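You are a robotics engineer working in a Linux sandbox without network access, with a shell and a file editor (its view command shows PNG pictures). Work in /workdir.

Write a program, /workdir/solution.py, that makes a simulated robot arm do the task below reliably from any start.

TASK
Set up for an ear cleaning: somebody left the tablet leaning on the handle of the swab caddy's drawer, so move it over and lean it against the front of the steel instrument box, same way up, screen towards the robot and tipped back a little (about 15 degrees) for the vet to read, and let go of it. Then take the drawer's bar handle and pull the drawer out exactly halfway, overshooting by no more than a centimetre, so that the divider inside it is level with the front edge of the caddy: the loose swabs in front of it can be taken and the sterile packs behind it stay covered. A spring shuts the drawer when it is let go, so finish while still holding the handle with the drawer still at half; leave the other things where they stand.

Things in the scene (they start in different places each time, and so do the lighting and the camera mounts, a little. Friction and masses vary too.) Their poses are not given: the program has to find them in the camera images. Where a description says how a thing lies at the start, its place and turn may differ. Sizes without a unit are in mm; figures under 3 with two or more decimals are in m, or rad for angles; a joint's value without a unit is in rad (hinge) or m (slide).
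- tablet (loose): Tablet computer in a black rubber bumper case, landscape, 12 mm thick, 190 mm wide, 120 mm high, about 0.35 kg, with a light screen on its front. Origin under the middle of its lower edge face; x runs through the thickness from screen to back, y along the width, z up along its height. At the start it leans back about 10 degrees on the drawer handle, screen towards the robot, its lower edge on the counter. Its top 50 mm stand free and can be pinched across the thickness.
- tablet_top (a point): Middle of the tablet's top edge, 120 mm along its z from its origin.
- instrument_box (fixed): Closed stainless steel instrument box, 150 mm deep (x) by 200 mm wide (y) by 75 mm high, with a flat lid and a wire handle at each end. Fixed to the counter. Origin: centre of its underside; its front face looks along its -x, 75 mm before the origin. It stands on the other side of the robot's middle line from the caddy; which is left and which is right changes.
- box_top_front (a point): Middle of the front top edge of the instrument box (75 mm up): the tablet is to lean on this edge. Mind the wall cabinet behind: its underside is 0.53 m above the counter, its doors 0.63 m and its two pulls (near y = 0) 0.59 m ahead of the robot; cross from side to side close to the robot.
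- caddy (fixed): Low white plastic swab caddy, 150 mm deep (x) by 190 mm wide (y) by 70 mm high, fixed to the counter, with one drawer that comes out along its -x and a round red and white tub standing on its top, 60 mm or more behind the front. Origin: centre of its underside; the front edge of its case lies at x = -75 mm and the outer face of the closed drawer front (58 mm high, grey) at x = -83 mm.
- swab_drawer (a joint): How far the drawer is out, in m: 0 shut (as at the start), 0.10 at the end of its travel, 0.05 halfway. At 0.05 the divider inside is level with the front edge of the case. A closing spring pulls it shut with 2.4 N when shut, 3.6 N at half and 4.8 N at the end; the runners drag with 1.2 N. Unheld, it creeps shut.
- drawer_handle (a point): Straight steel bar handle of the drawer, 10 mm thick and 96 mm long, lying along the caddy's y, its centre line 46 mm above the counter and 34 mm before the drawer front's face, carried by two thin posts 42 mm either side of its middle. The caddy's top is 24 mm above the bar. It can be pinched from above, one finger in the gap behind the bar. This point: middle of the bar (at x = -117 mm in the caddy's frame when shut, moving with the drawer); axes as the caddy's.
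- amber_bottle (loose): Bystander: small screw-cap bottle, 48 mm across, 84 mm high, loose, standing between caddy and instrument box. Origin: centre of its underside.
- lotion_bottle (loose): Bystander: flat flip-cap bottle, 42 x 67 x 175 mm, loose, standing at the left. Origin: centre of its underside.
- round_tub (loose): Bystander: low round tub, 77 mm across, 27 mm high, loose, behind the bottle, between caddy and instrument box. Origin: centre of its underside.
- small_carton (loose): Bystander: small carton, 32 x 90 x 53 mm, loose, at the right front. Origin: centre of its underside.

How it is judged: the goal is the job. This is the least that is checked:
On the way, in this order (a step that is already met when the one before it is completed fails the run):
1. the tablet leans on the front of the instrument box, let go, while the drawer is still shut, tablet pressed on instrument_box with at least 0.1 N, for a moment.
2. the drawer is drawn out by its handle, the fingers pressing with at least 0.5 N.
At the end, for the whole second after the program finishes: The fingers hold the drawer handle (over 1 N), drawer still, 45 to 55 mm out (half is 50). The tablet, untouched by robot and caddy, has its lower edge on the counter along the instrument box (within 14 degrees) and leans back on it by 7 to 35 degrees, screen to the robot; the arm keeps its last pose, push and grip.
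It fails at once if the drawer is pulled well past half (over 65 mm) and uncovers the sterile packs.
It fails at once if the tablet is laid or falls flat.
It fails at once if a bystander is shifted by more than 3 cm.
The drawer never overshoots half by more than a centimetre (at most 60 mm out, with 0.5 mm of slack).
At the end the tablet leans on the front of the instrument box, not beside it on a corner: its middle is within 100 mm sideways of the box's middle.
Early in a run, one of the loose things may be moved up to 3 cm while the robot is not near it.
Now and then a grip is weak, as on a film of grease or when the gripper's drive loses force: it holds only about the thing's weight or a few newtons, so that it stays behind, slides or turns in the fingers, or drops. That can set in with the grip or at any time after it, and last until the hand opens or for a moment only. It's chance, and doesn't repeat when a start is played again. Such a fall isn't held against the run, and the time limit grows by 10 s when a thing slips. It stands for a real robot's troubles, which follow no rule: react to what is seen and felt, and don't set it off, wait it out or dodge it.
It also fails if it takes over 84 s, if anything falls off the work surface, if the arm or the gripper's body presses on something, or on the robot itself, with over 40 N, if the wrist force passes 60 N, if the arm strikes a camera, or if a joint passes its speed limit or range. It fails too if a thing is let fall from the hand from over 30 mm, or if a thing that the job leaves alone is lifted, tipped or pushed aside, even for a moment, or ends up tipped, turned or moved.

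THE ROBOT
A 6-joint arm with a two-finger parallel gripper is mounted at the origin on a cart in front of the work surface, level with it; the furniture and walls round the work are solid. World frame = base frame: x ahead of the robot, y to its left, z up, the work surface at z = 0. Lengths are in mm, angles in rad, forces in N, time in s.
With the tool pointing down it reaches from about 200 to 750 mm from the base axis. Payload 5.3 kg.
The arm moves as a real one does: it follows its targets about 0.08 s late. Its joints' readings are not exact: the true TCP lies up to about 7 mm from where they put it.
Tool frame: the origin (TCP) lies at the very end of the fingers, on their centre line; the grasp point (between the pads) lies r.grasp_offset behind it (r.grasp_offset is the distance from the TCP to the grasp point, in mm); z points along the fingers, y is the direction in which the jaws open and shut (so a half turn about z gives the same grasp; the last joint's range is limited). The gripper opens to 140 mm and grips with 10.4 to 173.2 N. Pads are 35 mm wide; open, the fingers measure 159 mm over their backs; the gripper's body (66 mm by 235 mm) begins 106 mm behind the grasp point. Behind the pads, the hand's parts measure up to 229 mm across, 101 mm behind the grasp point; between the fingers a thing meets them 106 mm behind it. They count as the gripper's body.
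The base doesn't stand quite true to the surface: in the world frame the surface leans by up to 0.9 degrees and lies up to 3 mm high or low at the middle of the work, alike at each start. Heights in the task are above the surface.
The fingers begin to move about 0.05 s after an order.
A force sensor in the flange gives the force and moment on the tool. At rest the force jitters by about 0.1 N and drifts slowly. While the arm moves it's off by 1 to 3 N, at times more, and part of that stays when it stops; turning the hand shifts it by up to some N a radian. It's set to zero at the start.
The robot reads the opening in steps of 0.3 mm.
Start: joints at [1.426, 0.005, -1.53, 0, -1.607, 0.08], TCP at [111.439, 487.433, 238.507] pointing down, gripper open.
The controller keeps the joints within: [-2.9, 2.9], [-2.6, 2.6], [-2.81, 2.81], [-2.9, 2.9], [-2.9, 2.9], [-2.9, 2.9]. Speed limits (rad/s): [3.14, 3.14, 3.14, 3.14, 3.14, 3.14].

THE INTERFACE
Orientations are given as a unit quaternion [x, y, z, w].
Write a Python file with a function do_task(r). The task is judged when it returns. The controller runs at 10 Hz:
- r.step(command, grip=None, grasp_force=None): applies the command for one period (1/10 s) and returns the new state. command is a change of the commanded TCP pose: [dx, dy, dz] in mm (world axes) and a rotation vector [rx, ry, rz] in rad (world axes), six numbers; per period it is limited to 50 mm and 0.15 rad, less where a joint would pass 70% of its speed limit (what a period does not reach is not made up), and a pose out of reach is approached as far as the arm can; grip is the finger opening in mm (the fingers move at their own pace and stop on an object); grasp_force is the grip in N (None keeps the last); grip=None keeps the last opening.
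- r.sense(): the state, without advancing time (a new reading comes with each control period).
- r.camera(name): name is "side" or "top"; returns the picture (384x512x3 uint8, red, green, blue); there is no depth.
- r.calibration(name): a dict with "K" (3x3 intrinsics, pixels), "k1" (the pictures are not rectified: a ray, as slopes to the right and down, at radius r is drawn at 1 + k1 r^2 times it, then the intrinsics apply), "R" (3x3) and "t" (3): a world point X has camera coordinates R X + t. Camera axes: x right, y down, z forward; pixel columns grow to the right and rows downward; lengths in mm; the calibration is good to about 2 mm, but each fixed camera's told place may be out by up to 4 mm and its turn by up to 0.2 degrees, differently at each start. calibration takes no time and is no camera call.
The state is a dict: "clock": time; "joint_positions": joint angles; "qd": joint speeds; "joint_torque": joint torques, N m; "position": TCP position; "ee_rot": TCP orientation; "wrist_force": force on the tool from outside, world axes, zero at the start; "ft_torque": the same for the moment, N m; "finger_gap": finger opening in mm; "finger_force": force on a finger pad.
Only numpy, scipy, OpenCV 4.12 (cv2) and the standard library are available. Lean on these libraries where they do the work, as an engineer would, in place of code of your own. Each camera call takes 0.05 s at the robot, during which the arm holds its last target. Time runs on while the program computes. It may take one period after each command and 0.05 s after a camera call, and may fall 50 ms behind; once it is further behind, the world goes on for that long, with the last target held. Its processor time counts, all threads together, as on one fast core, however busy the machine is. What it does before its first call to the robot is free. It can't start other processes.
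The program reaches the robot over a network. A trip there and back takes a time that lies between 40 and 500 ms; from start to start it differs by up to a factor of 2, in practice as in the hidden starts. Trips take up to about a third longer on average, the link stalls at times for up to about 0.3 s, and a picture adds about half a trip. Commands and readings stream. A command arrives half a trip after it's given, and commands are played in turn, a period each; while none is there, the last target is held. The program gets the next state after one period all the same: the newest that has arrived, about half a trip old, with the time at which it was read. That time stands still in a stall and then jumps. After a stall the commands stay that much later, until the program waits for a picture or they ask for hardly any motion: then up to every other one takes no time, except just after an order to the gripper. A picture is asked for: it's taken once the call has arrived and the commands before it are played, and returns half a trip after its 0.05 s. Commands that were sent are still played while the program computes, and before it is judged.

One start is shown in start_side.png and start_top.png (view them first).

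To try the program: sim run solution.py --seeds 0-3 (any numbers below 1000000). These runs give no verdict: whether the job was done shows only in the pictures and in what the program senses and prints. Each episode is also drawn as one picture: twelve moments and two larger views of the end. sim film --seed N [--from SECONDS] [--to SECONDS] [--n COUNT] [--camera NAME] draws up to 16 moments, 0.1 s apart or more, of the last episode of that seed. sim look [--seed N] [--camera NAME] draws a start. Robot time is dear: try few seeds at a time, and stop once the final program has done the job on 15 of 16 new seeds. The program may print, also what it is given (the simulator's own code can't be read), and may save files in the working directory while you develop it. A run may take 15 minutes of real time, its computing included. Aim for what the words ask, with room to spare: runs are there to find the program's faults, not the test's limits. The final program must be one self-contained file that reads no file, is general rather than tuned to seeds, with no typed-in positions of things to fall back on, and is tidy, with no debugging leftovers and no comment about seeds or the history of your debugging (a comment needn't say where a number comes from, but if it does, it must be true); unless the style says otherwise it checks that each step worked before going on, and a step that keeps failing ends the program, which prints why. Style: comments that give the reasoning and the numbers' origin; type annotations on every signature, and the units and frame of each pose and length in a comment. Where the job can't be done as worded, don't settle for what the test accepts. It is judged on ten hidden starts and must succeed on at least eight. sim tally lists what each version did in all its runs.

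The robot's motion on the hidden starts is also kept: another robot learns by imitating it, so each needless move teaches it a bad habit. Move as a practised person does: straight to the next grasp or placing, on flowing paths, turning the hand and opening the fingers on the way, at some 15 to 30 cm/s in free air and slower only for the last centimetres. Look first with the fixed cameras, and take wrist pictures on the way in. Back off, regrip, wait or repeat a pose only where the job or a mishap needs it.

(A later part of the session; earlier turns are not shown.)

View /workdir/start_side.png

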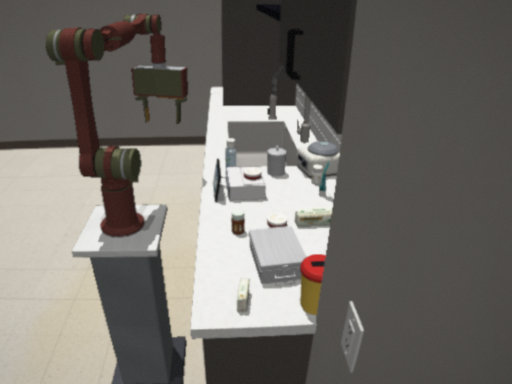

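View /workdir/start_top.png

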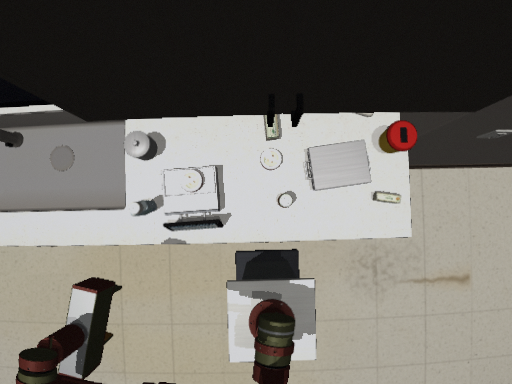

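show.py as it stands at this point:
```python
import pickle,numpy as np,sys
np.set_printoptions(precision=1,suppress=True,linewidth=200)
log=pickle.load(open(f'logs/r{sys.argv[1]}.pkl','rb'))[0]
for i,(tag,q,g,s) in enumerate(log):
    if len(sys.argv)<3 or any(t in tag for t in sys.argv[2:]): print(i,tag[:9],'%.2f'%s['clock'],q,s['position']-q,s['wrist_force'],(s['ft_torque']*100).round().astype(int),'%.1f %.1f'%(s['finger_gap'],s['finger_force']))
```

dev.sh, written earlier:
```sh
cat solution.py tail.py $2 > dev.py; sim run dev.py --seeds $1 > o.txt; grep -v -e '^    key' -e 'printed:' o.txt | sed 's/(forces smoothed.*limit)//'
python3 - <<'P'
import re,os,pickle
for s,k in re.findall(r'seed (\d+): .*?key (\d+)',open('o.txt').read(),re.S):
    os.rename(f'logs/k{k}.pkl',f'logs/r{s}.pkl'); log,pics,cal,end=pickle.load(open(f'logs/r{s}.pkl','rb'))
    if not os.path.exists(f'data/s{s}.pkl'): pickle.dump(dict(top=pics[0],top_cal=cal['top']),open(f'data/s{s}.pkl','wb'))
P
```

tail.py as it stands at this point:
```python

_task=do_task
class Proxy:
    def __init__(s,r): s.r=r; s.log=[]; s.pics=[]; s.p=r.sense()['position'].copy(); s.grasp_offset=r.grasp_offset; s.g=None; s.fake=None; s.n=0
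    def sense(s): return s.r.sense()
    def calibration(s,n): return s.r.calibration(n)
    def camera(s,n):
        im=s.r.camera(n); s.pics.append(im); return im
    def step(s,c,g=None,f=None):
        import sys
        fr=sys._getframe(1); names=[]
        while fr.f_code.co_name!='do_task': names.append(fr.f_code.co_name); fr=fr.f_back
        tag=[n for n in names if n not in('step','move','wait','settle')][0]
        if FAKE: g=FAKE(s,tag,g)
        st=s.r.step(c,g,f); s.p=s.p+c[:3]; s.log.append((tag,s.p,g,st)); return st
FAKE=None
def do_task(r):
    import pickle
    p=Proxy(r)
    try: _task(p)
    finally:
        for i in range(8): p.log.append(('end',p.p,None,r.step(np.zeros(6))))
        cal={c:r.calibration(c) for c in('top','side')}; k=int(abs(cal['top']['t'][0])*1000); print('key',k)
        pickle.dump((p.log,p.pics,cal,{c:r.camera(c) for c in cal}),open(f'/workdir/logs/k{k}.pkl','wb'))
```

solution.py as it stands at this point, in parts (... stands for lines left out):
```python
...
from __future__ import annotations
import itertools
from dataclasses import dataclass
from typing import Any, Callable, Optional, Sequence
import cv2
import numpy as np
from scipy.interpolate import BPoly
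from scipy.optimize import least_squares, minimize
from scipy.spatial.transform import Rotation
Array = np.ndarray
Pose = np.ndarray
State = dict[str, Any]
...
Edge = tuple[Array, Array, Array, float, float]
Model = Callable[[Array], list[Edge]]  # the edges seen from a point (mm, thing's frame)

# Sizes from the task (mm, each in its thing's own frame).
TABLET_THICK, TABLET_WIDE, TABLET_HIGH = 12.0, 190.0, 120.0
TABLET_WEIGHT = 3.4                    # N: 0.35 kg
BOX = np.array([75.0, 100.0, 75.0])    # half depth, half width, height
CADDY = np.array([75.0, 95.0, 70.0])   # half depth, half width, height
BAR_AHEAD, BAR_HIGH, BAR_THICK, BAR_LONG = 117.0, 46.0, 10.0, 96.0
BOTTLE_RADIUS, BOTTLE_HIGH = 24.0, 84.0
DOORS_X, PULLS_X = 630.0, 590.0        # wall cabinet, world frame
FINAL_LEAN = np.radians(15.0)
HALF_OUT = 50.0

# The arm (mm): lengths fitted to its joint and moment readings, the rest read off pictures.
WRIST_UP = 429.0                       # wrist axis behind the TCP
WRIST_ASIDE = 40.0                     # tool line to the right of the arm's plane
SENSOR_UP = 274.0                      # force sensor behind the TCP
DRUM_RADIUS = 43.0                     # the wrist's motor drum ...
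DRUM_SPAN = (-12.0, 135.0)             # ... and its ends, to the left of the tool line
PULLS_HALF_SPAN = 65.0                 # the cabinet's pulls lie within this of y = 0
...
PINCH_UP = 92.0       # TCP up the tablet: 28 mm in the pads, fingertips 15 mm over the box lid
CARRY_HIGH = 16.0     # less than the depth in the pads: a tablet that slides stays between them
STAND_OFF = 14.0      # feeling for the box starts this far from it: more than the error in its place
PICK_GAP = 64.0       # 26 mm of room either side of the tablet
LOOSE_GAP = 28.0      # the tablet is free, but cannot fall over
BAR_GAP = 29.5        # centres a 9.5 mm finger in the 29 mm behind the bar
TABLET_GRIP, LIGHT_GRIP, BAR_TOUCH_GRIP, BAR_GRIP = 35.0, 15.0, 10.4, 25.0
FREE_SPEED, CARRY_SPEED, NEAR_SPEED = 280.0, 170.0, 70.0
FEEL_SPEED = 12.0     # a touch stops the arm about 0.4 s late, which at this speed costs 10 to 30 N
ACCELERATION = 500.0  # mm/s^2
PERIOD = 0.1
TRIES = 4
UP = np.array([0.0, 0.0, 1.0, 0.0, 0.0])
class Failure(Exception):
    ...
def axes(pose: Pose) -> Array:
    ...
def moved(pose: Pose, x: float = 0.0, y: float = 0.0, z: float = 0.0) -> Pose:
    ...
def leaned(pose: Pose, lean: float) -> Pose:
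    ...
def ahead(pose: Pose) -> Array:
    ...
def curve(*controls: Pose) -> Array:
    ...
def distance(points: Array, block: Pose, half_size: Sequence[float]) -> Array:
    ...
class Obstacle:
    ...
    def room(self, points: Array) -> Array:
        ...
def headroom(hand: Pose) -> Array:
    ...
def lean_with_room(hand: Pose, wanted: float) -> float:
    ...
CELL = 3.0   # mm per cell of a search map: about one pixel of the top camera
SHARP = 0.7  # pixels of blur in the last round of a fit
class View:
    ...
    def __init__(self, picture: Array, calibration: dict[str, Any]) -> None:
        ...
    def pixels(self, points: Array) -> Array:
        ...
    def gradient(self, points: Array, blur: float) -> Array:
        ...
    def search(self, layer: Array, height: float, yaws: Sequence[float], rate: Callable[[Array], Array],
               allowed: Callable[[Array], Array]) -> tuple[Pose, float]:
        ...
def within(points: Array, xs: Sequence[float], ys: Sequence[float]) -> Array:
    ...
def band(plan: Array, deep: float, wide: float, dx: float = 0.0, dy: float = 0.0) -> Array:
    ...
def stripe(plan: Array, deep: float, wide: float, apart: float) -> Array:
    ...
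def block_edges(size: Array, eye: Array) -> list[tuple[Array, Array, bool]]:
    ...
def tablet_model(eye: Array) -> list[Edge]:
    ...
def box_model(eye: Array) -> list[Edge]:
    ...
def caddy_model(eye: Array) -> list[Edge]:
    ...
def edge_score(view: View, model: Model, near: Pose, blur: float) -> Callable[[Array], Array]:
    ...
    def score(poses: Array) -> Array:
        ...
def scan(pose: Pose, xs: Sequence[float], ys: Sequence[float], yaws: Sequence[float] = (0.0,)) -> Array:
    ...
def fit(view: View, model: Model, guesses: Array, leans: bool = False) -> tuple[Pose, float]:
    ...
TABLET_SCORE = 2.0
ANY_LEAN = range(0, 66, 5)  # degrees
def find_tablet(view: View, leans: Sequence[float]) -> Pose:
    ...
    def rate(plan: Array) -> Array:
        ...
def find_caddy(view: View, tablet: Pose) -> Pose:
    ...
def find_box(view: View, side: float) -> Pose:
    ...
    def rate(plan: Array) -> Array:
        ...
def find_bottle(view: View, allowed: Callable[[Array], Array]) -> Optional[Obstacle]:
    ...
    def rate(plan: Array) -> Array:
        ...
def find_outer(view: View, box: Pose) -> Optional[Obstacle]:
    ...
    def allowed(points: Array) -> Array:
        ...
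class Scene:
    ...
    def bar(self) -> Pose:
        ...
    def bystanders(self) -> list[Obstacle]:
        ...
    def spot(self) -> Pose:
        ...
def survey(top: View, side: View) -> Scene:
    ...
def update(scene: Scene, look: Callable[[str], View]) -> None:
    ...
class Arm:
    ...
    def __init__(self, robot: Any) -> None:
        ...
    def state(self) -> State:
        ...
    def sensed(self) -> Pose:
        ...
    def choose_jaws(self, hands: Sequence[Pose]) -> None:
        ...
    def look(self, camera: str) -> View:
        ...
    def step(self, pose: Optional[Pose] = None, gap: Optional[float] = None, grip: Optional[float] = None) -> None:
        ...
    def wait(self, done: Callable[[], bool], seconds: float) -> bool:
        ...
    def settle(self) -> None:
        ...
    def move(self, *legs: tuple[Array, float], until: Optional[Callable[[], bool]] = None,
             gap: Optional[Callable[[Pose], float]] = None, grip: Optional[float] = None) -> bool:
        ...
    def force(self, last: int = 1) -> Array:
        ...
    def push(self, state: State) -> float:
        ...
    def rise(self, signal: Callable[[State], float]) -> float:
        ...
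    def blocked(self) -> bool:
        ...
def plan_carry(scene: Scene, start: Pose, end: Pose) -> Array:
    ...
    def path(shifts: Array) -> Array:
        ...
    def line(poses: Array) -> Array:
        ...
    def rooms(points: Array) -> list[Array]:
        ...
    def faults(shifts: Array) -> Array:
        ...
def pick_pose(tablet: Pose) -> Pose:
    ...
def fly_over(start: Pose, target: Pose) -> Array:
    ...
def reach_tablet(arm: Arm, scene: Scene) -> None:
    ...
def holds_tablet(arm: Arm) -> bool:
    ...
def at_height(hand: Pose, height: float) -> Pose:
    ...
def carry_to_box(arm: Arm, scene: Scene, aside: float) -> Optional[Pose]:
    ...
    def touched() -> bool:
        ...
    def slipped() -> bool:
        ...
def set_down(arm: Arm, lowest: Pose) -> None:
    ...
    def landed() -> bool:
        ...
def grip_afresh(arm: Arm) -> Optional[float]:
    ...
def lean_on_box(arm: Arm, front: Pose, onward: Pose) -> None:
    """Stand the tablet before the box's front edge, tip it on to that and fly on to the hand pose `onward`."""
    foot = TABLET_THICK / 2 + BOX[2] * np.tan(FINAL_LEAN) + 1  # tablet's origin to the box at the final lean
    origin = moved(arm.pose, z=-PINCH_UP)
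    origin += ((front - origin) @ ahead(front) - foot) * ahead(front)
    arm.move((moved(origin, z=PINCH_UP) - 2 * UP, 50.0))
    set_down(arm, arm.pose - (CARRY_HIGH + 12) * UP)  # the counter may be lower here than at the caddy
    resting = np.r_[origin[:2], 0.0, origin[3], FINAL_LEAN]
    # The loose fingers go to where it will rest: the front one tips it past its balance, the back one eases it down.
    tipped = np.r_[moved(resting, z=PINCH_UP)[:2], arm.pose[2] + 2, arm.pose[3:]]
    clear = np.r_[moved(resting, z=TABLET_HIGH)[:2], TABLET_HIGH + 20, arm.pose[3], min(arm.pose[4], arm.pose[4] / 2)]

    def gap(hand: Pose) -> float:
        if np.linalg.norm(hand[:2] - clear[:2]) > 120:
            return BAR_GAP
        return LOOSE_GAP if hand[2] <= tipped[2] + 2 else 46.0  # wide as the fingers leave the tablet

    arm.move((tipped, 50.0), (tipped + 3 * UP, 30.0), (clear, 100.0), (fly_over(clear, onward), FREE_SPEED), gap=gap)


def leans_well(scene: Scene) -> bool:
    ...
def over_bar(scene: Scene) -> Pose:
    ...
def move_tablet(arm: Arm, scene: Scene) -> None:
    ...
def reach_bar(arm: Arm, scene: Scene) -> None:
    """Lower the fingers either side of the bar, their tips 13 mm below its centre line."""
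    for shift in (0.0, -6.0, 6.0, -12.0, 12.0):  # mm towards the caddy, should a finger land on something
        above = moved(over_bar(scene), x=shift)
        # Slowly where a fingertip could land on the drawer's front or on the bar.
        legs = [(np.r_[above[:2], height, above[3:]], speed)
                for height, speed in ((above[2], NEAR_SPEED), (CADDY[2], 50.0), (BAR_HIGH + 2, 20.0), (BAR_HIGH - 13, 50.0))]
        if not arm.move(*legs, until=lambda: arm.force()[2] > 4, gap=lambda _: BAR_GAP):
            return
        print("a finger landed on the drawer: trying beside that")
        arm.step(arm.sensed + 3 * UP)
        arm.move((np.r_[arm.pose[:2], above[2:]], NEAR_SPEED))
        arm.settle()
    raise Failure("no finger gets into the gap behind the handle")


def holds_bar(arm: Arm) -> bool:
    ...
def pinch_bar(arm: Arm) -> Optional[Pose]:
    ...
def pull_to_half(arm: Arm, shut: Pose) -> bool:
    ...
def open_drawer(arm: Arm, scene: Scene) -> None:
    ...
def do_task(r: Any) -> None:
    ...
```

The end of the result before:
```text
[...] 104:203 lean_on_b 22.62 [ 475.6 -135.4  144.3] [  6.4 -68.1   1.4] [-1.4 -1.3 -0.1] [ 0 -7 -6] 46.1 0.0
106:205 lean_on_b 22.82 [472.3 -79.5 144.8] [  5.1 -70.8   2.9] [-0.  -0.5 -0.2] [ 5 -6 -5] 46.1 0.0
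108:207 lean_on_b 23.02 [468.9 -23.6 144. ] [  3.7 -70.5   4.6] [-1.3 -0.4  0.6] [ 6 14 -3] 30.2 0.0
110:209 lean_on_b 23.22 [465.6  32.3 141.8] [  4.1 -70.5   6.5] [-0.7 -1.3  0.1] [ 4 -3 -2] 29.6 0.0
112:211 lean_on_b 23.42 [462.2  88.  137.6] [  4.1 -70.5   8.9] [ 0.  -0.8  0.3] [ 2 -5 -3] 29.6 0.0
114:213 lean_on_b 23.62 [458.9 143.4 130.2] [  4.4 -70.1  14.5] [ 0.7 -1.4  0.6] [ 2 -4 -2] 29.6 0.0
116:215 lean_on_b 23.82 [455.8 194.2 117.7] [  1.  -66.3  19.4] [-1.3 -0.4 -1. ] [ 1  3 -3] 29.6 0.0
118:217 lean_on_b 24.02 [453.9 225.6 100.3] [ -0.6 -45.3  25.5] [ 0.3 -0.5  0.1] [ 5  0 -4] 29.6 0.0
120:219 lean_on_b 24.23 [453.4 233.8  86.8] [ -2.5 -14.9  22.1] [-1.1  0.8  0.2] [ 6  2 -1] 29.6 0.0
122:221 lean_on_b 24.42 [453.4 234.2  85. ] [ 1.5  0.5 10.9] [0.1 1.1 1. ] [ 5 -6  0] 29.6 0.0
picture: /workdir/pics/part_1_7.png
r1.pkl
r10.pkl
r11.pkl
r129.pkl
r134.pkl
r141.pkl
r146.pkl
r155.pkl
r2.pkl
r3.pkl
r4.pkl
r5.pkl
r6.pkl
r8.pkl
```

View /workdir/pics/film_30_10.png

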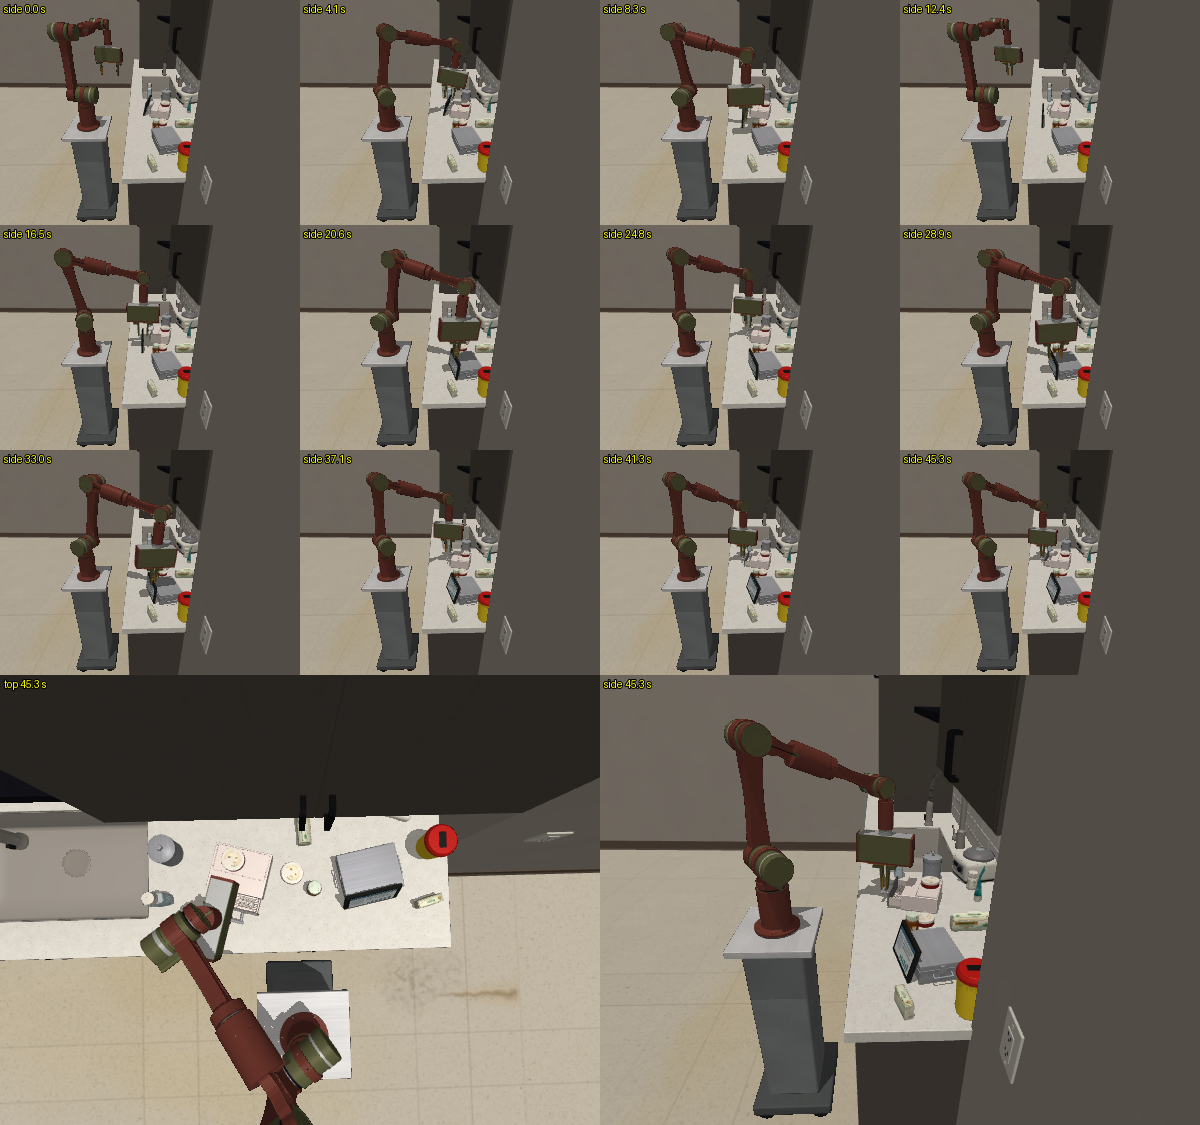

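```bash
cd /workdir; python3 - <<'E'
s=open('solution.py').read()
def rep(a,b):
    global s
    assert s.count(a)==1,a
    s=s.replace(a,b)
rep('tipped = np.r_[moved(resting, z=PINCH_UP)[:2],','tipped = np.r_[moved(resting, z=arm.pose[2] / np.cos(FINAL_LEAN))[:2],')
rep('''        # Slowly where a fingertip could land on the drawer's front or on the bar.
        legs = [(np.r_[above[:2], height, above[3:]], speed)
                for height, speed in ((above[2], NEAR_SPEED), (CADDY[2], 50.0), (BAR_HIGH + 2, 20.0), (BAR_HIGH - 13, 50.0))]
''','''        # Slowest where a fingertip could land on the drawer's front; the round bar would give way.
        stages = ((above[2], NEAR_SPEED), (CADDY[2] + 1, 50.0), (CADDY[2] - 10, FEEL_SPEED),
                  (BAR_HIGH, 25.0), (BAR_HIGH - 13, 50.0))
        legs = [(np.r_[above[:2], height, above[3:]], speed) for height, speed in stages]
''')
rep('(0.0, -6.0, 6.0, -12.0, 12.0)','(0.0, -9.0, 9.0)')
open('solution.py','w').write(s)
t=open('tail.py').read()
t=t.replace("        for i in range(8): p.log.append(('end',p.p,None,r.step(np.zeros(6))))\n","        pickle.dump((p.log,),open('/workdir/logs/rlast.pkl','wb'))\n        for i in range(8): p.log.append(('end',p.p,None,r.step(np.zeros(6))))\n")
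open('tail.py','w').write(t)
E
cat > f3.py <<'E'
_od=open_drawer
def open_drawer(arm,sc):
    sc.caddy=moved(sc.caddy,x=14); _od(arm,sc)
E
bash dev.sh 7 f3.py; python3 show.py last reach_bar | cut -c1-125 | head -40
```

```text
seed 7: stopped at 17.52 s: the force at the wrist passed 60 N (17.52 s, 0.16 s of it while the program computed)
  peaks : {'wrist_N': 60.06, 'joint_speed': 0.31}
    tablet: leans 14.1 deg, turned -0.1 deg, 4.3 mm off the box's edge, -1 mm off its spot
    a finger landed on the drawer: trying beside that
seed 7 drawn, picture: /workdir/pics/film_31_7.png
1 run
138 reach_bar 15.67 [ 412.1 -203.6   85. ] [-4.3  3.4  0.6] [-0.1 -1.4  0.3] [-3  2  0] 29.6 0.0
139 reach_bar 15.78 [ 416.3 -206.6   84.1] [-8.7  6.3  1.4] [ 0.1 -1.1  0.1] [-2  1  1] 29.6 0.0
140 reach_bar 15.87 [ 418.6 -208.2   81.2] [-11.8   7.7   2.1] [-1.4  0.2 -0.4] [ 7 13  1] 29.6 0.0
141 reach_bar 15.97 [ 419.  -208.5   76.7] [-9.   5.3  5.2] [-0.4 -1.7 -0.1] [-3  1 -1] 29.6 0.0
142 reach_bar 16.07 [ 419.  -208.5   72.6] [-3.6  2.   8.5] [-0.3 -1.7  0.7] [-5 -2  2] 29.6 0.0
143 reach_bar 16.18 [ 419.  -208.5   70.3] [-1.   0.5  8.2] [-0.4 -0.5  0.4] [-1  2  0] 29.6 0.0
144 reach_bar 16.27 [ 419.  -208.5   69. ] [ 1.6 -0.6  7.8] [ 0.1 -0.3 -0.8] [-1  2 -1] 29.6 0.0
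145 reach_bar 16.37 [ 419.  -208.5   67.8] [ 3.1 -1.2  7. ] [ 0.2 -1.5  0.1] [-2 -2  1] 29.6 0.0
146 reach_bar 16.47 [ 419.  -208.5   66.6] [ 2.2 -0.8  5.6] [ 0.4 -1.2  0.5] [0 2 0] 29.6 0.0
147 reach_bar 16.57 [ 419.  -208.5   65.4] [ 1.4 -0.5  4.8] [ 0.2 -0.7  0.2] [0 1 0] 29.6 0.0
148 reach_bar 16.67 [ 419.  -208.5   64.2] [ 0.8 -0.3  4.3] [ 0.5 -1.   0.1] [-2  1  1] 29.6 0.0
149 reach_bar 16.77 [ 419.  -208.5   63. ] [ 0.4 -0.1  4. ] [ 0.4 -1.3 -0.4] [-2  0  1] 29.6 0.0
150 reach_bar 16.87 [ 419.  -208.5   61.8] [ 0.2 -0.1  3.8] [ 0.7 -1.5 -0.2] [-1  0  0] 29.6 0.0
151 reach_bar 16.96 [ 419.  -208.5   60.5] [ 0.1 -0.   4. ] [ 0.2 -1.5  0.2] [-3  2  0] 29.6 0.0
152 reach_bar 17.07 [ 419.  -208.5   58.7] [0.1 0.  4.4] [ 0.2 -1.3 -0.2] [-3  1  0] 29.6 0.0
153 reach_bar 17.18 [ 419.  -208.5   56.4] [0.  0.  5.3] [ 0.1 -1.5  0.4] [-2  1 -1] 29.6 0.0
154 reach_bar 17.27 [ 419.  -208.5   53.9] [0.1 0.  6.8] [-2.7  1.4 14.5] [51 60  0] 29.6 7.1
155 reach_bar 17.37 [ 419.1 -208.5   63.7] [ 0.1 -0.1 -3.2] [-9.4  5.1 33.8] [131 198  -1] 29.2 16.7
```

```bash
cd /workdir; python3 - <<'E'
s=open('solution.py').read()
def rep(a,b):
    global s
    assert s.count(a)==1,a
    s=s.replace(a,b)
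rep('(CADDY[2] + 1, 50.0), (CADDY[2] - 10, FEEL_SPEED)','(DRAWER_TOP + 5, 50.0), (DRAWER_TOP - 7, FEEL_SPEED)')
rep('BOTTLE_RADIUS, BOTTLE_HIGH =','DRAWER_TOP = 60.0                      # of its 58 mm front, over the counter, as the fingertips found it\nBOTTLE_RADIUS, BOTTLE_HIGH =')
open('solution.py','w').write(s)
E
bash dev.sh 7 f3.py; cat solution.py
```

```text
seed 7: ran (28.21 s, 0.12 s of it while the program computed)
  peaks : {'wrist_N': 34.13, 'joint_speed': 0.31}
    tablet: leans 13.4 deg, turned -0.1 deg, 4.2 mm off the box's edge, -2 mm off its spot
    a finger landed on the drawer: trying beside that
    drawer: held 49.0 mm out against 4.4 N
seed 7 drawn, picture: /workdir/pics/film_32_7.png
1 run
"""Lean the tablet on the instrument box, then hold the swab drawer half open.

The top camera finds the things, but camera and arm together may be about 10 mm
out. So whatever has to be closer than that (the tablet's distance from the box,
the counter's height, the shut position of the drawer) is felt with the wrist sensor.

Lengths are in mm, angles in rad, forces in N, moments in N m, times in s.
A Pose is [x, y, z, yaw, lean] in the world frame: a point, a turn about the
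vertical and then a tilt about the turned y axis (positive: top away from the
robot). The point is a thing's origin or, for the hand, the TCP. The hand's axes
are those of a tablet pinched in it: x across the jaws, z up along the fingers.
"""
from __future__ import annotations

import itertools
from dataclasses import dataclass
from typing import Any, Callable, Optional, Sequence

import cv2
import numpy as np
from scipy.interpolate import BPoly
from scipy.optimize import least_squares, minimize
from scipy.spatial.transform import Rotation

Array = np.ndarray
Pose = np.ndarray
State = dict[str, Any]
# An edge of a model: its two ends and a point on its inner side (mm, thing's frame),
# then the weights of a picture that is brighter, and darker, on that inner side.
Edge = tuple[Array, Array, Array, float, float]
Model = Callable[[Array], list[Edge]]  # the edges seen from a point (mm, thing's frame)

# Sizes from the task (mm, each in its thing's own frame).
TABLET_THICK, TABLET_WIDE, TABLET_HIGH = 12.0, 190.0, 120.0
TABLET_WEIGHT = 3.4                    # N: 0.35 kg
BOX = np.array([75.0, 100.0, 75.0])    # half depth, half width, height
CADDY = np.array([75.0, 95.0, 70.0])   # half depth, half width, height
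BAR_AHEAD, BAR_HIGH, BAR_THICK, BAR_LONG = 117.0, 46.0, 10.0, 96.0
DRAWER_TOP = 60.0                      # of its 58 mm front, over the counter, as the fingertips found it
BOTTLE_RADIUS, BOTTLE_HIGH = 24.0, 84.0
DOORS_X, PULLS_X = 630.0, 590.0        # wall cabinet, world frame
FINAL_LEAN = np.radians(15.0)
HALF_OUT = 50.0

# The arm (mm): lengths fitted to its joint and moment readings, the rest read off pictures.
WRIST_UP = 429.0                       # wrist axis behind the TCP
WRIST_ASIDE = 40.0                     # tool line to the right of the arm's plane
SENSOR_UP = 274.0                      # force sensor behind the TCP
DRUM_RADIUS = 43.0                     # the wrist's motor drum ...
DRUM_SPAN = (-12.0, 135.0)             # ... and its ends, to the left of the tool line
PULLS_HALF_SPAN = 65.0                 # the cabinet's pulls lie within this of y = 0

# Choices (mm, N, mm/s).
PINCH_UP = 92.0       # TCP up the tablet: 28 mm in the pads, fingertips 15 mm over the box lid
CARRY_HIGH = 16.0     # less than the depth in the pads: a tablet that slides stays between them
STAND_OFF = 14.0      # feeling for the box starts this far from it: more than the error in its place
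PICK_GAP = 64.0       # 26 mm of room either side of the tablet
LOOSE_GAP = 28.0      # the tablet is free, but cannot fall over
BAR_GAP = 29.5        # centres a 9.5 mm finger in the 29 mm behind the bar
TABLET_GRIP, LIGHT_GRIP, BAR_TOUCH_GRIP, BAR_GRIP = 35.0, 15.0, 10.4, 25.0
FREE_SPEED, CARRY_SPEED, NEAR_SPEED = 280.0, 170.0, 70.0
FEEL_SPEED = 12.0     # a touch stops the arm about 0.4 s late, which at this speed costs 10 to 30 N
ACCELERATION = 500.0  # mm/s^2
PERIOD = 0.1
TRIES = 4

UP = np.array([0.0, 0.0, 1.0, 0.0, 0.0])


class Failure(Exception):
    """A step cannot be done; the message says why."""


# ---------------------------------------------------------------- geometry

def axes(pose: Pose) -> Array:
    """The pose's x, y and z axes in the world frame, as columns; takes stacks of poses too."""
    cy, sy, cl, sl = np.cos(pose[..., 3]), np.sin(pose[..., 3]), np.cos(pose[..., 4]), np.sin(pose[..., 4])
    entries = [cy * cl, -sy, cy * sl, sy * cl, cy, sy * sl, -sl, 0 * cl, cl]
    return np.stack(entries, -1).reshape(*pose.shape[:-1], 3, 3)


def moved(pose: Pose, x: float = 0.0, y: float = 0.0, z: float = 0.0) -> Pose:
    """The pose shifted along its own axes (mm)."""
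    result = pose.copy()
    result[..., :3] += axes(pose) @ np.array([x, y, z])
    return result


def leaned(pose: Pose, lean: float) -> Pose:
    """The same point and yaw with another lean (rad)."""
    return np.r_[pose[:4], lean]


def ahead(pose: Pose) -> Array:
    """One mm level along the pose's yaw, as a change of pose."""
    return np.array([np.cos(pose[3]), np.sin(pose[3]), 0.0, 0.0, 0.0])


def curve(*controls: Pose) -> Array:
    """Poses along the Bezier curve with these control poses."""
    return BPoly(np.array(controls)[:, None], [0, 1])(np.linspace(0, 1, 40))


def distance(points: Array, block: Pose, half_size: Sequence[float]) -> Array:
    """Level distance (mm, negative inside) from world points to a rectangle round the block's origin."""
    beyond = np.abs((points[..., :2] - block[:2]) @ axes(block)[:2, :2]) - half_size
    return np.linalg.norm(np.maximum(beyond, 0), axis=-1) + np.minimum(beyond.max(-1), 0)


@dataclass
class Obstacle:
    """A thing's footprint, a rectangle with rounded corners, and the room the tablet should leave it."""
    pose: Pose
    half_size: Sequence[float]  # mm, to the centres of the corners
    radius: float               # mm
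    wanted: float               # mm

    def room(self, points: Array) -> Array:
        """Level distance (mm) from world points to the footprint."""
        return distance(points, self.pose, self.half_size) - self.radius


def headroom(hand: Pose) -> Array:
    """Level distance (mm) from the wrist drum, which is at the cabinet's height, to its doors and pulls."""
    wrist = moved(hand, z=WRIST_UP)
    x, y = wrist[..., :1], wrist[..., 1:2]
    turn = np.arctan2(y, x) + np.arcsin(WRIST_ASIDE / np.hypot(x, y))
    along = np.linspace(*DRUM_SPAN, 8)
    x = x + DRUM_RADIUS * np.cos(turn) - along * np.sin(turn)
    y = y + DRUM_RADIUS * np.sin(turn) + along * np.cos(turn)
    return np.minimum(DOORS_X - x, np.maximum(PULLS_X - x, np.abs(y) - PULLS_HALF_SPAN)).min(-1)


def lean_with_room(hand: Pose, wanted: float) -> float:
    """The largest lean up to the wanted one (rad) that keeps the wrist 15 mm off the cabinet."""
    for lean in np.arange(wanted, np.radians(-12), np.radians(-1)):
        if headroom(leaned(hand, lean)) > 15:
            return float(lean)
    raise Failure("the wrist has no room in front of the wall cabinet")


# ---------------------------------------------------------------- seeing

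CELL = 3.0   # mm per cell of a search map: about one pixel of the top camera
SHARP = 0.7  # pixels of blur in the last round of a fit


class View:
    """One picture from a fixed camera, with its calibration."""

    def __init__(self, picture: Array, calibration: dict[str, Any]) -> None:
        self.K, self.k1, self.R, self.t = (calibration[key] for key in ("K", "k1", "R", "t"))
        self.eye = -self.R.T @ self.t  # mm, world frame
        colour = picture.astype(np.float32) + 10
        # In logarithms an edge or a colour is the same in a shadow as in the light.
        self.shade = 100 * np.log(cv2.cvtColor(colour, cv2.COLOR_RGB2GRAY))
        self.warmth = 100 * np.log(colour[..., 0] / colour[..., 2])  # red over blue
        self.gradients: dict[float, Array] = {}

    def pixels(self, points: Array) -> Array:
        """Column and row of world points (mm)."""
        seen = points @ self.R.T + self.t
        slopes = seen[..., :2] / seen[..., 2:]
        slopes = slopes * (1 + self.k1 * (slopes ** 2).sum(-1, keepdims=True))
        return (slopes * np.diag(self.K)[:2] + self.K[:2, 2]).astype(np.float32)

    def gradient(self, points: Array, blur: float) -> Array:
        """Change of shade per pixel (right, down) at rows of world points (mm), after a blur of so many pixels."""
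        if blur not in self.gradients:
            smooth = cv2.GaussianBlur(self.shade, (0, 0), blur)
            self.gradients[blur] = np.dstack([cv2.Scharr(smooth, -1, 1, 0), cv2.Scharr(smooth, -1, 0, 1)]) / 32
        return cv2.remap(self.gradients[blur], self.pixels(points), None, cv2.INTER_CUBIC)

    def search(self, layer: Array, height: float, yaws: Sequence[float], rate: Callable[[Array], Array],
               allowed: Callable[[Array], Array]) -> tuple[Pose, float]:
        """The best rated place and yaw (degrees in `yaws`) of a thing, and its rating.

        The layer of the picture is mapped on to the level plane at this height (mm). `rate` scores each
        cell of that map, turned so that its rows count along the thing's x and its columns along y;
        `allowed` says which world points (mm) may hold the thing.
        """
        cells = np.dstack(np.meshgrid(np.arange(160, 800, CELL), np.arange(-600, 600, CELL), height, indexing="ij"))
        plan = cv2.remap(layer, self.pixels(cells), None, cv2.INTER_LINEAR)
        mask = allowed(cells).astype(np.uint8)
        left, top, wide, high = cv2.boundingRect(mask)
        centre = (left + wide / 2, top + high / 2)
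        size = int(np.hypot(wide, high) + TABLET_WIDE / CELL)
        best, best_rating = np.zeros(5), -np.inf
        for yaw in yaws:
            turn = cv2.getRotationMatrix2D(centre, -float(yaw), 1.0)
            turn[:, 2] += size / 2 - np.array(centre)
            ratings = rate(cv2.warpAffine(plan, turn, (size, size), borderMode=cv2.BORDER_REPLICATE))
            _, rating, _, cell = cv2.minMaxLoc(ratings, cv2.warpAffine(mask, turn, (size, size)))
            if rating > best_rating:
                column, row = cv2.invertAffineTransform(turn) @ [*cell, 1]
                best, best_rating = np.r_[cells[0, 0, :2] + [CELL * row, CELL * column], 0, np.radians(yaw), 0], rating
        return best, best_rating


def within(points: Array, xs: Sequence[float], ys: Sequence[float]) -> Array:
    """Which world points lie between these two x and these two y (mm)."""
    x, y = points[..., 0], points[..., 1]
    return (x > min(xs)) & (x < max(xs)) & (y > min(ys)) & (y < max(ys))


def band(plan: Array, deep: float, wide: float, dx: float = 0.0, dy: float = 0.0) -> Array:
    """For each cell, the map's mean over a rectangle (mm) centred dx and dy (mm) away from it."""
    mean = cv2.blur(plan, (int(wide / CELL) | 1, int(deep / CELL) | 1))
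    return np.roll(mean, (-round(dx / CELL), -round(dy / CELL)), (0, 1))


def stripe(plan: Array, deep: float, wide: float, apart: float) -> Array:
    """For each cell, how far a rectangle (mm) stands out over both of two strips `apart` mm before and behind it."""
    return band(plan, deep, wide) - np.maximum(band(plan, 9, wide, dx=apart), band(plan, 9, wide, dx=-apart))


def block_edges(size: Array, eye: Array) -> list[tuple[Array, Array, bool]]:
    """A block's edges seen from the eye: their ends, and whether they are on its outline (mm, block's frame)."""
    bounds = np.array([[-size[0], -size[1], 0.0], size])
    found = []
    for run in range(3):
        across = [axis for axis in range(3) if axis != run]
        for sides in itertools.product((0, 1), repeat=2):
            start = bounds[0].copy()
            start[across] = bounds[sides, across]
            end = start.copy()
            end[run] = size[run]
            faces_seen = np.sum((eye - start)[across] * (2 * np.array(sides) - 1) > 0)
            if faces_seen:
                found.append((start, end, faces_seen == 1))
    return found


def tablet_model(eye: Array) -> list[Edge]:
    """The black case is darker than anything round it, so its outline is enough."""
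    size = np.array([TABLET_THICK / 2, TABLET_WIDE / 2, TABLET_HIGH])
    return [(a, b, size * [0, 0, 0.5], -0.3, 1.0) for a, b, outline in block_edges(size, eye) if outline]


def box_model(eye: Array) -> list[Edge]:
    """The lid is brighter than its rim and the sides, but may be darker than the counter."""
    return [(a, b, BOX * [0, 0, 1], 1.0, 0.6 * outline) for a, b, outline in block_edges(BOX, eye) if a[2] > 0]


def caddy_model(eye: Array) -> list[Edge]:
    """The white top shows against the grey drawer front and its own shaded sides, hardly against the counter."""
    return [(a, b, CADDY * [0, 0, 1], *((0.3, 0.3) if outline and max(a[0], b[0]) > 0 else (1.0, 0.0)))
            for a, b, outline in block_edges(CADDY, eye) if a[2] > 0]


def edge_score(view: View, model: Model, near: Pose, blur: float) -> Callable[[Array], Array]:
    """A function that says, for a pose or a stack of poses near this one, how well the model fits the picture."""
    frame = axes(near)
    points, normals, weights = [], [], []
    for start, end, inner, *weight in model(frame.T @ (view.eye - near[:3])):
        a, b, c = view.pixels(np.array([start, end, inner]) @ frame.T + near[:3])
        count = int(np.linalg.norm(b - a) / 1.5)
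        if count:
            normal = np.array([b[1] - a[1], a[0] - b[0]]) / np.linalg.norm(b - a)
            points += list(np.linspace(start, end, count + 2)[1:-1])
            normals += [normal * np.sign(normal @ (c - a))] * count
            weights += [weight] * count
    points, normals, weights = np.array(points), np.array(normals), np.array(weights)

    def score(poses: Array) -> Array:
        stack = np.atleast_2d(poses)
        rise = (view.gradient(points @ axes(stack).transpose(0, 2, 1) + stack[:, None, :3], blur) * normals).sum(-1)
        # The root keeps one strong edge (a shadow, the arm) from outweighing several faint ones.
        return np.mean((np.sqrt(np.abs(rise) + 1) - 1) * np.where(rise > 0, *weights.T), -1).squeeze()

    return score


def scan(pose: Pose, xs: Sequence[float], ys: Sequence[float], yaws: Sequence[float] = (0.0,)) -> Array:
    """A grid of poses round this one: level shifts along its yaw and across it (mm), and turns (degrees)."""
    x, y, yaw = (values.reshape(-1, 1) for values in np.meshgrid(xs, ys, np.radians(yaws)))
    return pose + x * ahead(pose) + y * np.r_[axes(pose)[:, 1], 0, 0] + yaw * [0, 0, 0, 1, 0]


def fit(view: View, model: Model, guesses: Array, leans: bool = False) -> tuple[Pose, float]:
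    """Refine the best of these poses of a thing on the counter, its lean too if `leans`; returns pose and score."""
    pose = guesses[np.argmax(edge_score(view, model, guesses.mean(0), 1.3)(guesses))]
    moves = np.diag([3.0, 3.0, 0.0, 0.03, 0.03])[[0, 1, 3, 4] if leans else [0, 1, 3]]  # each about a pixel
    score = edge_score(view, model, pose, SHARP)
    best = minimize(lambda u: -score(pose + u @ moves), np.zeros(len(moves)), method="Nelder-Mead",
                    options={"initial_simplex": np.eye(len(moves) + 1, len(moves), -1), "xatol": 0.1, "fatol": 0.01})
< truncated lines 295-614 >
...ack / 3, 0, 0, 0, back / 1000], target)
        if headroom(poses).min() > 12:
            break
    return poses


def reach_tablet(arm: Arm, scene: Scene) -> None:
    """Bring the open fingers down round the tablet's top edge, with a last look from just above it."""
    above = TABLET_HIGH - PINCH_UP + 22
    arm.move((fly_over(arm.pose, moved(pick_pose(scene.tablet), z=above)), FREE_SPEED), gap=lambda _: PICK_GAP)
    for _ in range(TRIES):
        update(scene, arm.look)
        hand = pick_pose(scene.tablet)
        if not arm.move((moved(hand, z=above), NEAR_SPEED), (hand, 100.0), until=arm.blocked):
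            return
        arm.move((moved(hand, z=above), NEAR_SPEED))
    raise Failure("the fingers keep meeting something on the way down to the tablet")


def holds_tablet(arm: Arm) -> bool:
    """Whether the pads press on something as thick as the tablet."""
    return abs(arm.state["finger_gap"] - TABLET_THICK) < 4 and arm.state["finger_force"] > TABLET_GRIP / 2


def at_height(hand: Pose, height: float) -> Pose:
    """The hand's pose, moved along its fingers, that has a pinched tablet's lower edge this high (mm)."""
    return moved(hand, z=(height - hand[2]) / np.cos(hand[4]) + PINCH_UP)


def carry_to_box(arm: Arm, scene: Scene, aside: float) -> Optional[Pose]:
    """Pinch the tablet, carry it over and feel for the box with it.

    Its middle lies `aside` mm from the fingers, along the hand's y. Returns its spot on
    the box's lower front edge as the arm found it, or None if the tablet slipped.
    """
    arm.step(gap=0.0, grip=TABLET_GRIP)
    lifted = at_height(arm.pose, CARRY_HIGH) - 5 * ahead(arm.pose)
    front, onward = scene.spot, ahead(scene.box)
    # A little less than the final lean, so that the tablet comes down clear of the box's edge.
    lean = lean_with_room(moved(front, x=8, y=-aside, z=TABLET_HIGH), FINAL_LEAN - np.radians(2))
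    # From the tablet's origin to the part that touches first: its back at the lid's height, or else its foot.
    reach = TABLET_THICK / 2 + (BOX[2] - CARRY_HIGH) * np.tan(max(lean, 0.0))
    end = leaned(moved(front, x=-reach - STAND_OFF, z=CARRY_HIGH), lean)
    hands = moved(plan_carry(scene, moved(lifted, y=aside, z=-PINCH_UP), end), y=-aside, z=PINCH_UP)
    if not arm.wait(lambda: holds_tablet(arm), 1.2):
        return None
    loads: list[float] = []  # N hanging on the hand, at each reading since it was seen to have risen

    def touched() -> bool:
        near = np.linalg.norm(arm.pose[3:] - end[3:]) < 1e-3 and (arm.sensed - hands[-1]) @ onward > -2
        return near and (arm.rise(lambda state: -arm.push(state)) > 2.0 or arm.force() @ onward[:3] < -15)

    def slipped() -> bool:
        if arm.fresh and arm.sensed[2] > lifted[2] - CARRY_HIGH + 5:
            loads.append(-arm.force()[2])
        if not holds_tablet(arm):
            return True
        if len(loads) < 3:
            return False
        # On the counter, the tablet doesn't weigh on the hand: either it never came up, or its weight has just gone.
        weightless = np.median(loads[-4:]) < 0.3 * TABLET_WEIGHT
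        unloaded = len(loads) > 5 and np.median(loads) - np.mean(loads[-2:]) > 0.65 * TABLET_WEIGHT
        # Turning the hand shifts the level force by several N, so a knock is told by its suddenness.
        knocked = arm.rise(lambda state: abs(arm.push(state))) > 6 or np.linalg.norm(arm.force()) > 20
        return weightless or unloaded or knocked

    stopped = arm.move((lifted, 35.0), (hands[:-2], CARRY_SPEED), (hands[-2:], NEAR_SPEED),
                       (hands[-1] + (2 * STAND_OFF + 8) * onward, FEEL_SPEED), until=lambda: touched() or slipped())
    if not stopped:
        raise Failure("the tablet did not meet the instrument box where the camera saw it")
    if not touched():
        return None
    return front + ((moved(arm.sensed, z=-PINCH_UP) - front) @ onward + reach) * onward


def set_down(arm: Arm, lowest: Pose) -> None:
    """Lower the hand towards this pose until the counter takes the tablet, then loosen the fingers round it."""
    def landed() -> bool:
        return arm.rise(lambda state: state["wrist_force"][2]) > 2.5 or arm.force()[2] > 10

    # With a light grip the pads slide before the tablet is pressed hard on the counter.
    nearly = arm.pose + (lowest - arm.pose) * min(1.0, 5 / max(arm.pose[2] - lowest[2], 1.0))
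    arm.move((nearly, 2 * FEEL_SPEED), (lowest, 0.75 * FEEL_SPEED), until=landed, grip=LIGHT_GRIP)
    # The arm's own height as the target takes the load off before the pads let go.
    arm.step(np.r_[arm.pose[:2], max(arm.pose[2], arm.sensed[2]), arm.pose[3:]])
    arm.step(gap=LOOSE_GAP)
    arm.step()


def grip_afresh(arm: Arm) -> Optional[float]:
    """After a slip, stand the tablet between the loosened fingers, take it again and lift it.

    Returns how far its middle lies from the fingers (mm along the hand's y), which its
    moment tells, or None if it is no longer between them.
    """
    aside = 0.0
    for _ in range(TRIES):
        arm.settle()
        if arm.state["finger_gap"] < TABLET_THICK - 4:
            return None
        down = at_height(arm.pose, 0.0)
        if arm.force(2)[2] < -0.4 * TABLET_WEIGHT:  # it hangs in the fingers: don't let it fall
            set_down(arm, down)
        else:
            arm.step(gap=LOOSE_GAP)
        arm.move((moved(down, y=aside), NEAR_SPEED), until=lambda: arm.force()[2] > 20)
        arm.settle()
        arm.rest = arm.state
        arm.step(gap=0.0, grip=TABLET_GRIP)
        aside = 0.0
        if arm.wait(lambda: holds_tablet(arm), 1.2):
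            arm.move((at_height(arm.pose, CARRY_HIGH), 35.0))
            arm.settle()
            moment = (arm.state["ft_torque"] - arm.rest["ft_torque"]) @ ahead(arm.pose)[:3]
            aside = float(np.clip(-1000 * moment / TABLET_WEIGHT, -85, 85))
            if abs(aside) < 40 and arm.force(2)[2] < -0.4 * TABLET_WEIGHT:
                return aside
    raise Failure("the tablet keeps slipping")


def lean_on_box(arm: Arm, front: Pose, onward: Pose) -> None:
    """Stand the tablet before the box's front edge, tip it on to that and fly on to the hand pose `onward`."""
    foot = TABLET_THICK / 2 + BOX[2] * np.tan(FINAL_LEAN) + 1  # tablet's origin to the box at the final lean
    origin = moved(arm.pose, z=-PINCH_UP)
    origin += ((front - origin) @ ahead(front) - foot) * ahead(front)
    arm.move((moved(origin, z=PINCH_UP) - 2 * UP, 50.0))
    set_down(arm, arm.pose - (CARRY_HIGH + 12) * UP)  # the counter may be lower here than at the caddy
    resting = np.r_[origin[:2], 0.0, origin[3], FINAL_LEAN]
    # The loose fingers go to where it will rest: the front one tips it past its balance, the back one eases it down.
    tipped = np.r_[moved(resting, z=arm.pose[2] / np.cos(FINAL_LEAN))[:2], arm.pose[2] + 2, arm.pose[3:]]
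    clear = np.r_[moved(resting, z=TABLET_HIGH)[:2], TABLET_HIGH + 20, arm.pose[3], min(arm.pose[4], arm.pose[4] / 2)]

    def gap(hand: Pose) -> float:
        if np.linalg.norm(hand[:2] - clear[:2]) > 120:
            return BAR_GAP
        return LOOSE_GAP if hand[2] <= tipped[2] + 2 else 46.0  # wide as the fingers leave the tablet

    arm.move((tipped, 50.0), (tipped + 3 * UP, 30.0), (clear, 100.0), (fly_over(clear, onward), FREE_SPEED), gap=gap)


def leans_well(scene: Scene) -> bool:
    """Whether the tablet is seen to rest on the box's front as asked, well inside what would still do."""
    offset = axes(scene.box).T @ (moved(scene.tablet, x=TABLET_THICK / 2, z=BOX[2]) - scene.spot)[:3]
    skew, lean = np.degrees(scene.tablet[3] - scene.box[3]), np.degrees(scene.tablet[4])
    print(f"tablet: leans {lean:.1f} deg, turned {skew:.1f} deg, "
          f"{-offset[0]:.1f} mm off the box's edge, {offset[1]:.0f} mm off its spot")
    middle = (scene.tablet - scene.box)[:3] @ axes(scene.box)[:, 1]
    return abs(offset[0]) < 12 and abs(middle) < 95 and abs(skew) < 8 and 9 < lean < 25


def over_bar(scene: Scene) -> Pose:
    """The hand's pose over the handle, the fingertips 15 mm above the caddy's top.

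    It errs by 4 mm to the robot's side, where a finger only draws the drawer; the other way it meets the stop.
    """
    return moved(scene.bar, x=-4, z=CADDY[2] + 15 - BAR_HIGH)


def move_tablet(arm: Arm, scene: Scene) -> None:
    """Lean the tablet on the box; ends with the hand over the drawer's handle."""
    home = arm.pose
    aside: Optional[float] = None  # mm from the fingers to the tablet's middle; None while the hand is empty
    for _ in range(TRIES + 1):
        if aside is None:
            reach_tablet(arm, scene)
        front = carry_to_box(arm, scene, aside or 0.0)
        if front is None:
            print("the tablet slipped or caught on something: taking it again")
            aside = grip_afresh(arm)
            if aside is None:  # get the arm out of the picture and look for it
                clear = leaned(at_height(arm.pose, 70.0), min(arm.pose[4], 0.0))
                arm.move((clear, NEAR_SPEED), (fly_over(clear, home), FREE_SPEED), gap=lambda _: LOOSE_GAP)
                scene.tablet = find_tablet(arm.look("top"), ANY_LEAN)
            continue
        lean_on_box(arm, front, over_bar(scene))
        aside = None
        view = arm.look("top")
        expected = leaned(moved(scene.spot, x=-30), FINAL_LEAN)
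        scene.tablet, score = fit(view, tablet_model, scan(expected, (-3, 0, 3), range(-40, 41, 5)), leans=True)
        if score < TABLET_SCORE:
            scene.tablet = find_tablet(view, ANY_LEAN)
        if leans_well(scene):
            return
        print("the tablet does not lean as it should: taking it again")
        arm.move((arm.pose + 60 * UP, FREE_SPEED))
    raise Failure("the tablet could not be leant on the box")


# ---------------------------------------------------------------- the drawer

def reach_bar(arm: Arm, scene: Scene) -> None:
    """Lower the fingers either side of the bar, their tips 13 mm below its centre line."""
    for shift in (0.0, -9.0, 9.0):  # mm towards the caddy, should a finger land on something
        above = moved(over_bar(scene), x=shift)
        # Slowest where a fingertip could land on the drawer's front; the round bar would give way.
        stages = ((above[2], NEAR_SPEED), (DRAWER_TOP + 5, 50.0), (DRAWER_TOP - 7, FEEL_SPEED),
                  (BAR_HIGH, 25.0), (BAR_HIGH - 13, 50.0))
        legs = [(np.r_[above[:2], height, above[3:]], speed) for height, speed in stages]
        if not arm.move(*legs, until=lambda: arm.force()[2] > 4, gap=lambda _: BAR_GAP):
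            return
        print("a finger landed on the drawer: trying beside that")
        arm.step(arm.sensed + 3 * UP)
        arm.move((np.r_[arm.pose[:2], above[2:]], NEAR_SPEED))
        arm.settle()
    raise Failure("no finger gets into the gap behind the handle")


def holds_bar(arm: Arm) -> bool:
    """Whether both pads press firmly on the bar."""
    return abs(arm.state["finger_gap"] - BAR_THICK) < 1.5 and arm.state["finger_force"] > BAR_GRIP / 3


def pinch_bar(arm: Arm) -> Optional[Pose]:
    """Close on the bar; returns the hand's pose centred on it with the drawer shut, or None if it is not there.

    Closing off centre, one pad meets the bar first, and the gap at that moment says how far off
    the hand is. The back pad draws the drawer out against its spring (3.6 N); the front pad
    presses it against its stop, which is why the grip is at its lightest.
    """
    first = len(arm.readings)
    for gap in np.arange(BAR_GAP - 3, BAR_THICK - 4, -3):
        arm.step(gap=gap, grip=BAR_TOUCH_GRIP)
        arm.wait(lambda: arm.fresh, 0.5)
        if arm.push(arm.state) < -5:
            break
    arm.wait(lambda: arm.state["finger_gap"] < BAR_THICK + 1 or arm.push(arm.state) < -5, 1.0)
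    if arm.push(arm.state) < -1.5:
        return moved(arm.sensed, x=-(arm.state["finger_gap"] - BAR_THICK) / 2)
    for before, state in zip(arm.readings[first - 1:], arm.readings[first:]):
        if arm.push(state) > 1.5:
            gap = (before["finger_gap"] + state["finger_gap"]) / 2
            return moved(np.r_[before["position"], arm.pose[3:]], x=max(0.0, gap - BAR_THICK) / 2)
    return arm.sensed if arm.wait(lambda: arm.state["finger_force"] > 1, 0.5) else None


def pull_to_half(arm: Arm, shut: Pose) -> bool:
    """Draw the drawer out and hold it still at half; returns False if the grip on the bar gives way."""
    inward = ahead(shut)
    # Only the way along the runners is corrected: across them the arm stays where it is at ease.
    target = arm.pose + ((shut - arm.pose) @ inward - HALF_OUT) * inward
    # The grip is made firm only once the drawer is off its stop.
    arm.step(arm.pose + (min(0.0, (shut - arm.pose) @ inward) - 2) * inward, gap=0.0)
    arm.step(arm.pose - 4 * inward)
    arm.move((target + 10 * inward, NEAR_SPEED), (target, 30.0), grip=BAR_GRIP)
    for _ in range(TRIES):
        arm.settle()
        if arm.wait(lambda: not holds_bar(arm), 0.3):
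            return False
        short = HALF_OUT - (shut - arm.sensed) @ inward
        if abs(short) < 1.5:
            print(f"drawer: held {HALF_OUT - short:.1f} mm out against {arm.push(arm.state):.1f} N")
            return True
        arm.move((arm.pose - float(np.clip(short, -3, 3)) * inward, FEEL_SPEED))
    raise Failure("the drawer cannot be held still at half")


def open_drawer(arm: Arm, scene: Scene) -> None:
    """Pull the drawer half out and keep hold of it."""
    astride = False  # whether the fingers are either side of the bar
    for _ in range(TRIES):
        if not astride:
            reach_bar(arm, scene)
        shut = pinch_bar(arm)
        if shut is not None and pull_to_half(arm, shut):
            return
        astride = shut is not None and arm.state["finger_gap"] > BAR_THICK - 3
        if astride:  # the back finger still hooks the bar: ease the drawer shut and let go
            print("the grip on the handle is weak: taking it again")
            arm.move((moved(shut, x=-3), NEAR_SPEED), grip=BAR_TOUCH_GRIP)
            arm.step(gap=BAR_GAP)
            arm.wait(lambda: abs(arm.state["finger_gap"] - BAR_GAP) < 1, 1.0)
        else:
            print("the handle is not in the fingers: taking it again")
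            arm.move((np.r_[arm.pose[:2], over_bar(scene)[2:]], NEAR_SPEED), gap=lambda _: BAR_GAP)
            arm.wait(lambda: False, 2.0)  # the spring shuts the drawer
        arm.settle()
        arm.rest = arm.state
    raise Failure("the handle keeps getting away")


def do_task(r: Any) -> None:
    """Move the tablet from the drawer's handle to the instrument box, then hold the drawer half open."""
    arm = Arm(r)
    try:
        scene = survey(arm.look("top"), arm.look("side"))
        arm.choose_jaws([scene.tablet, scene.spot, moved(scene.bar, x=-HALF_OUT)])
        move_tablet(arm, scene)
        open_drawer(arm, scene)
    except Failure as failure:
        print(f"stopped: {failure}")
```

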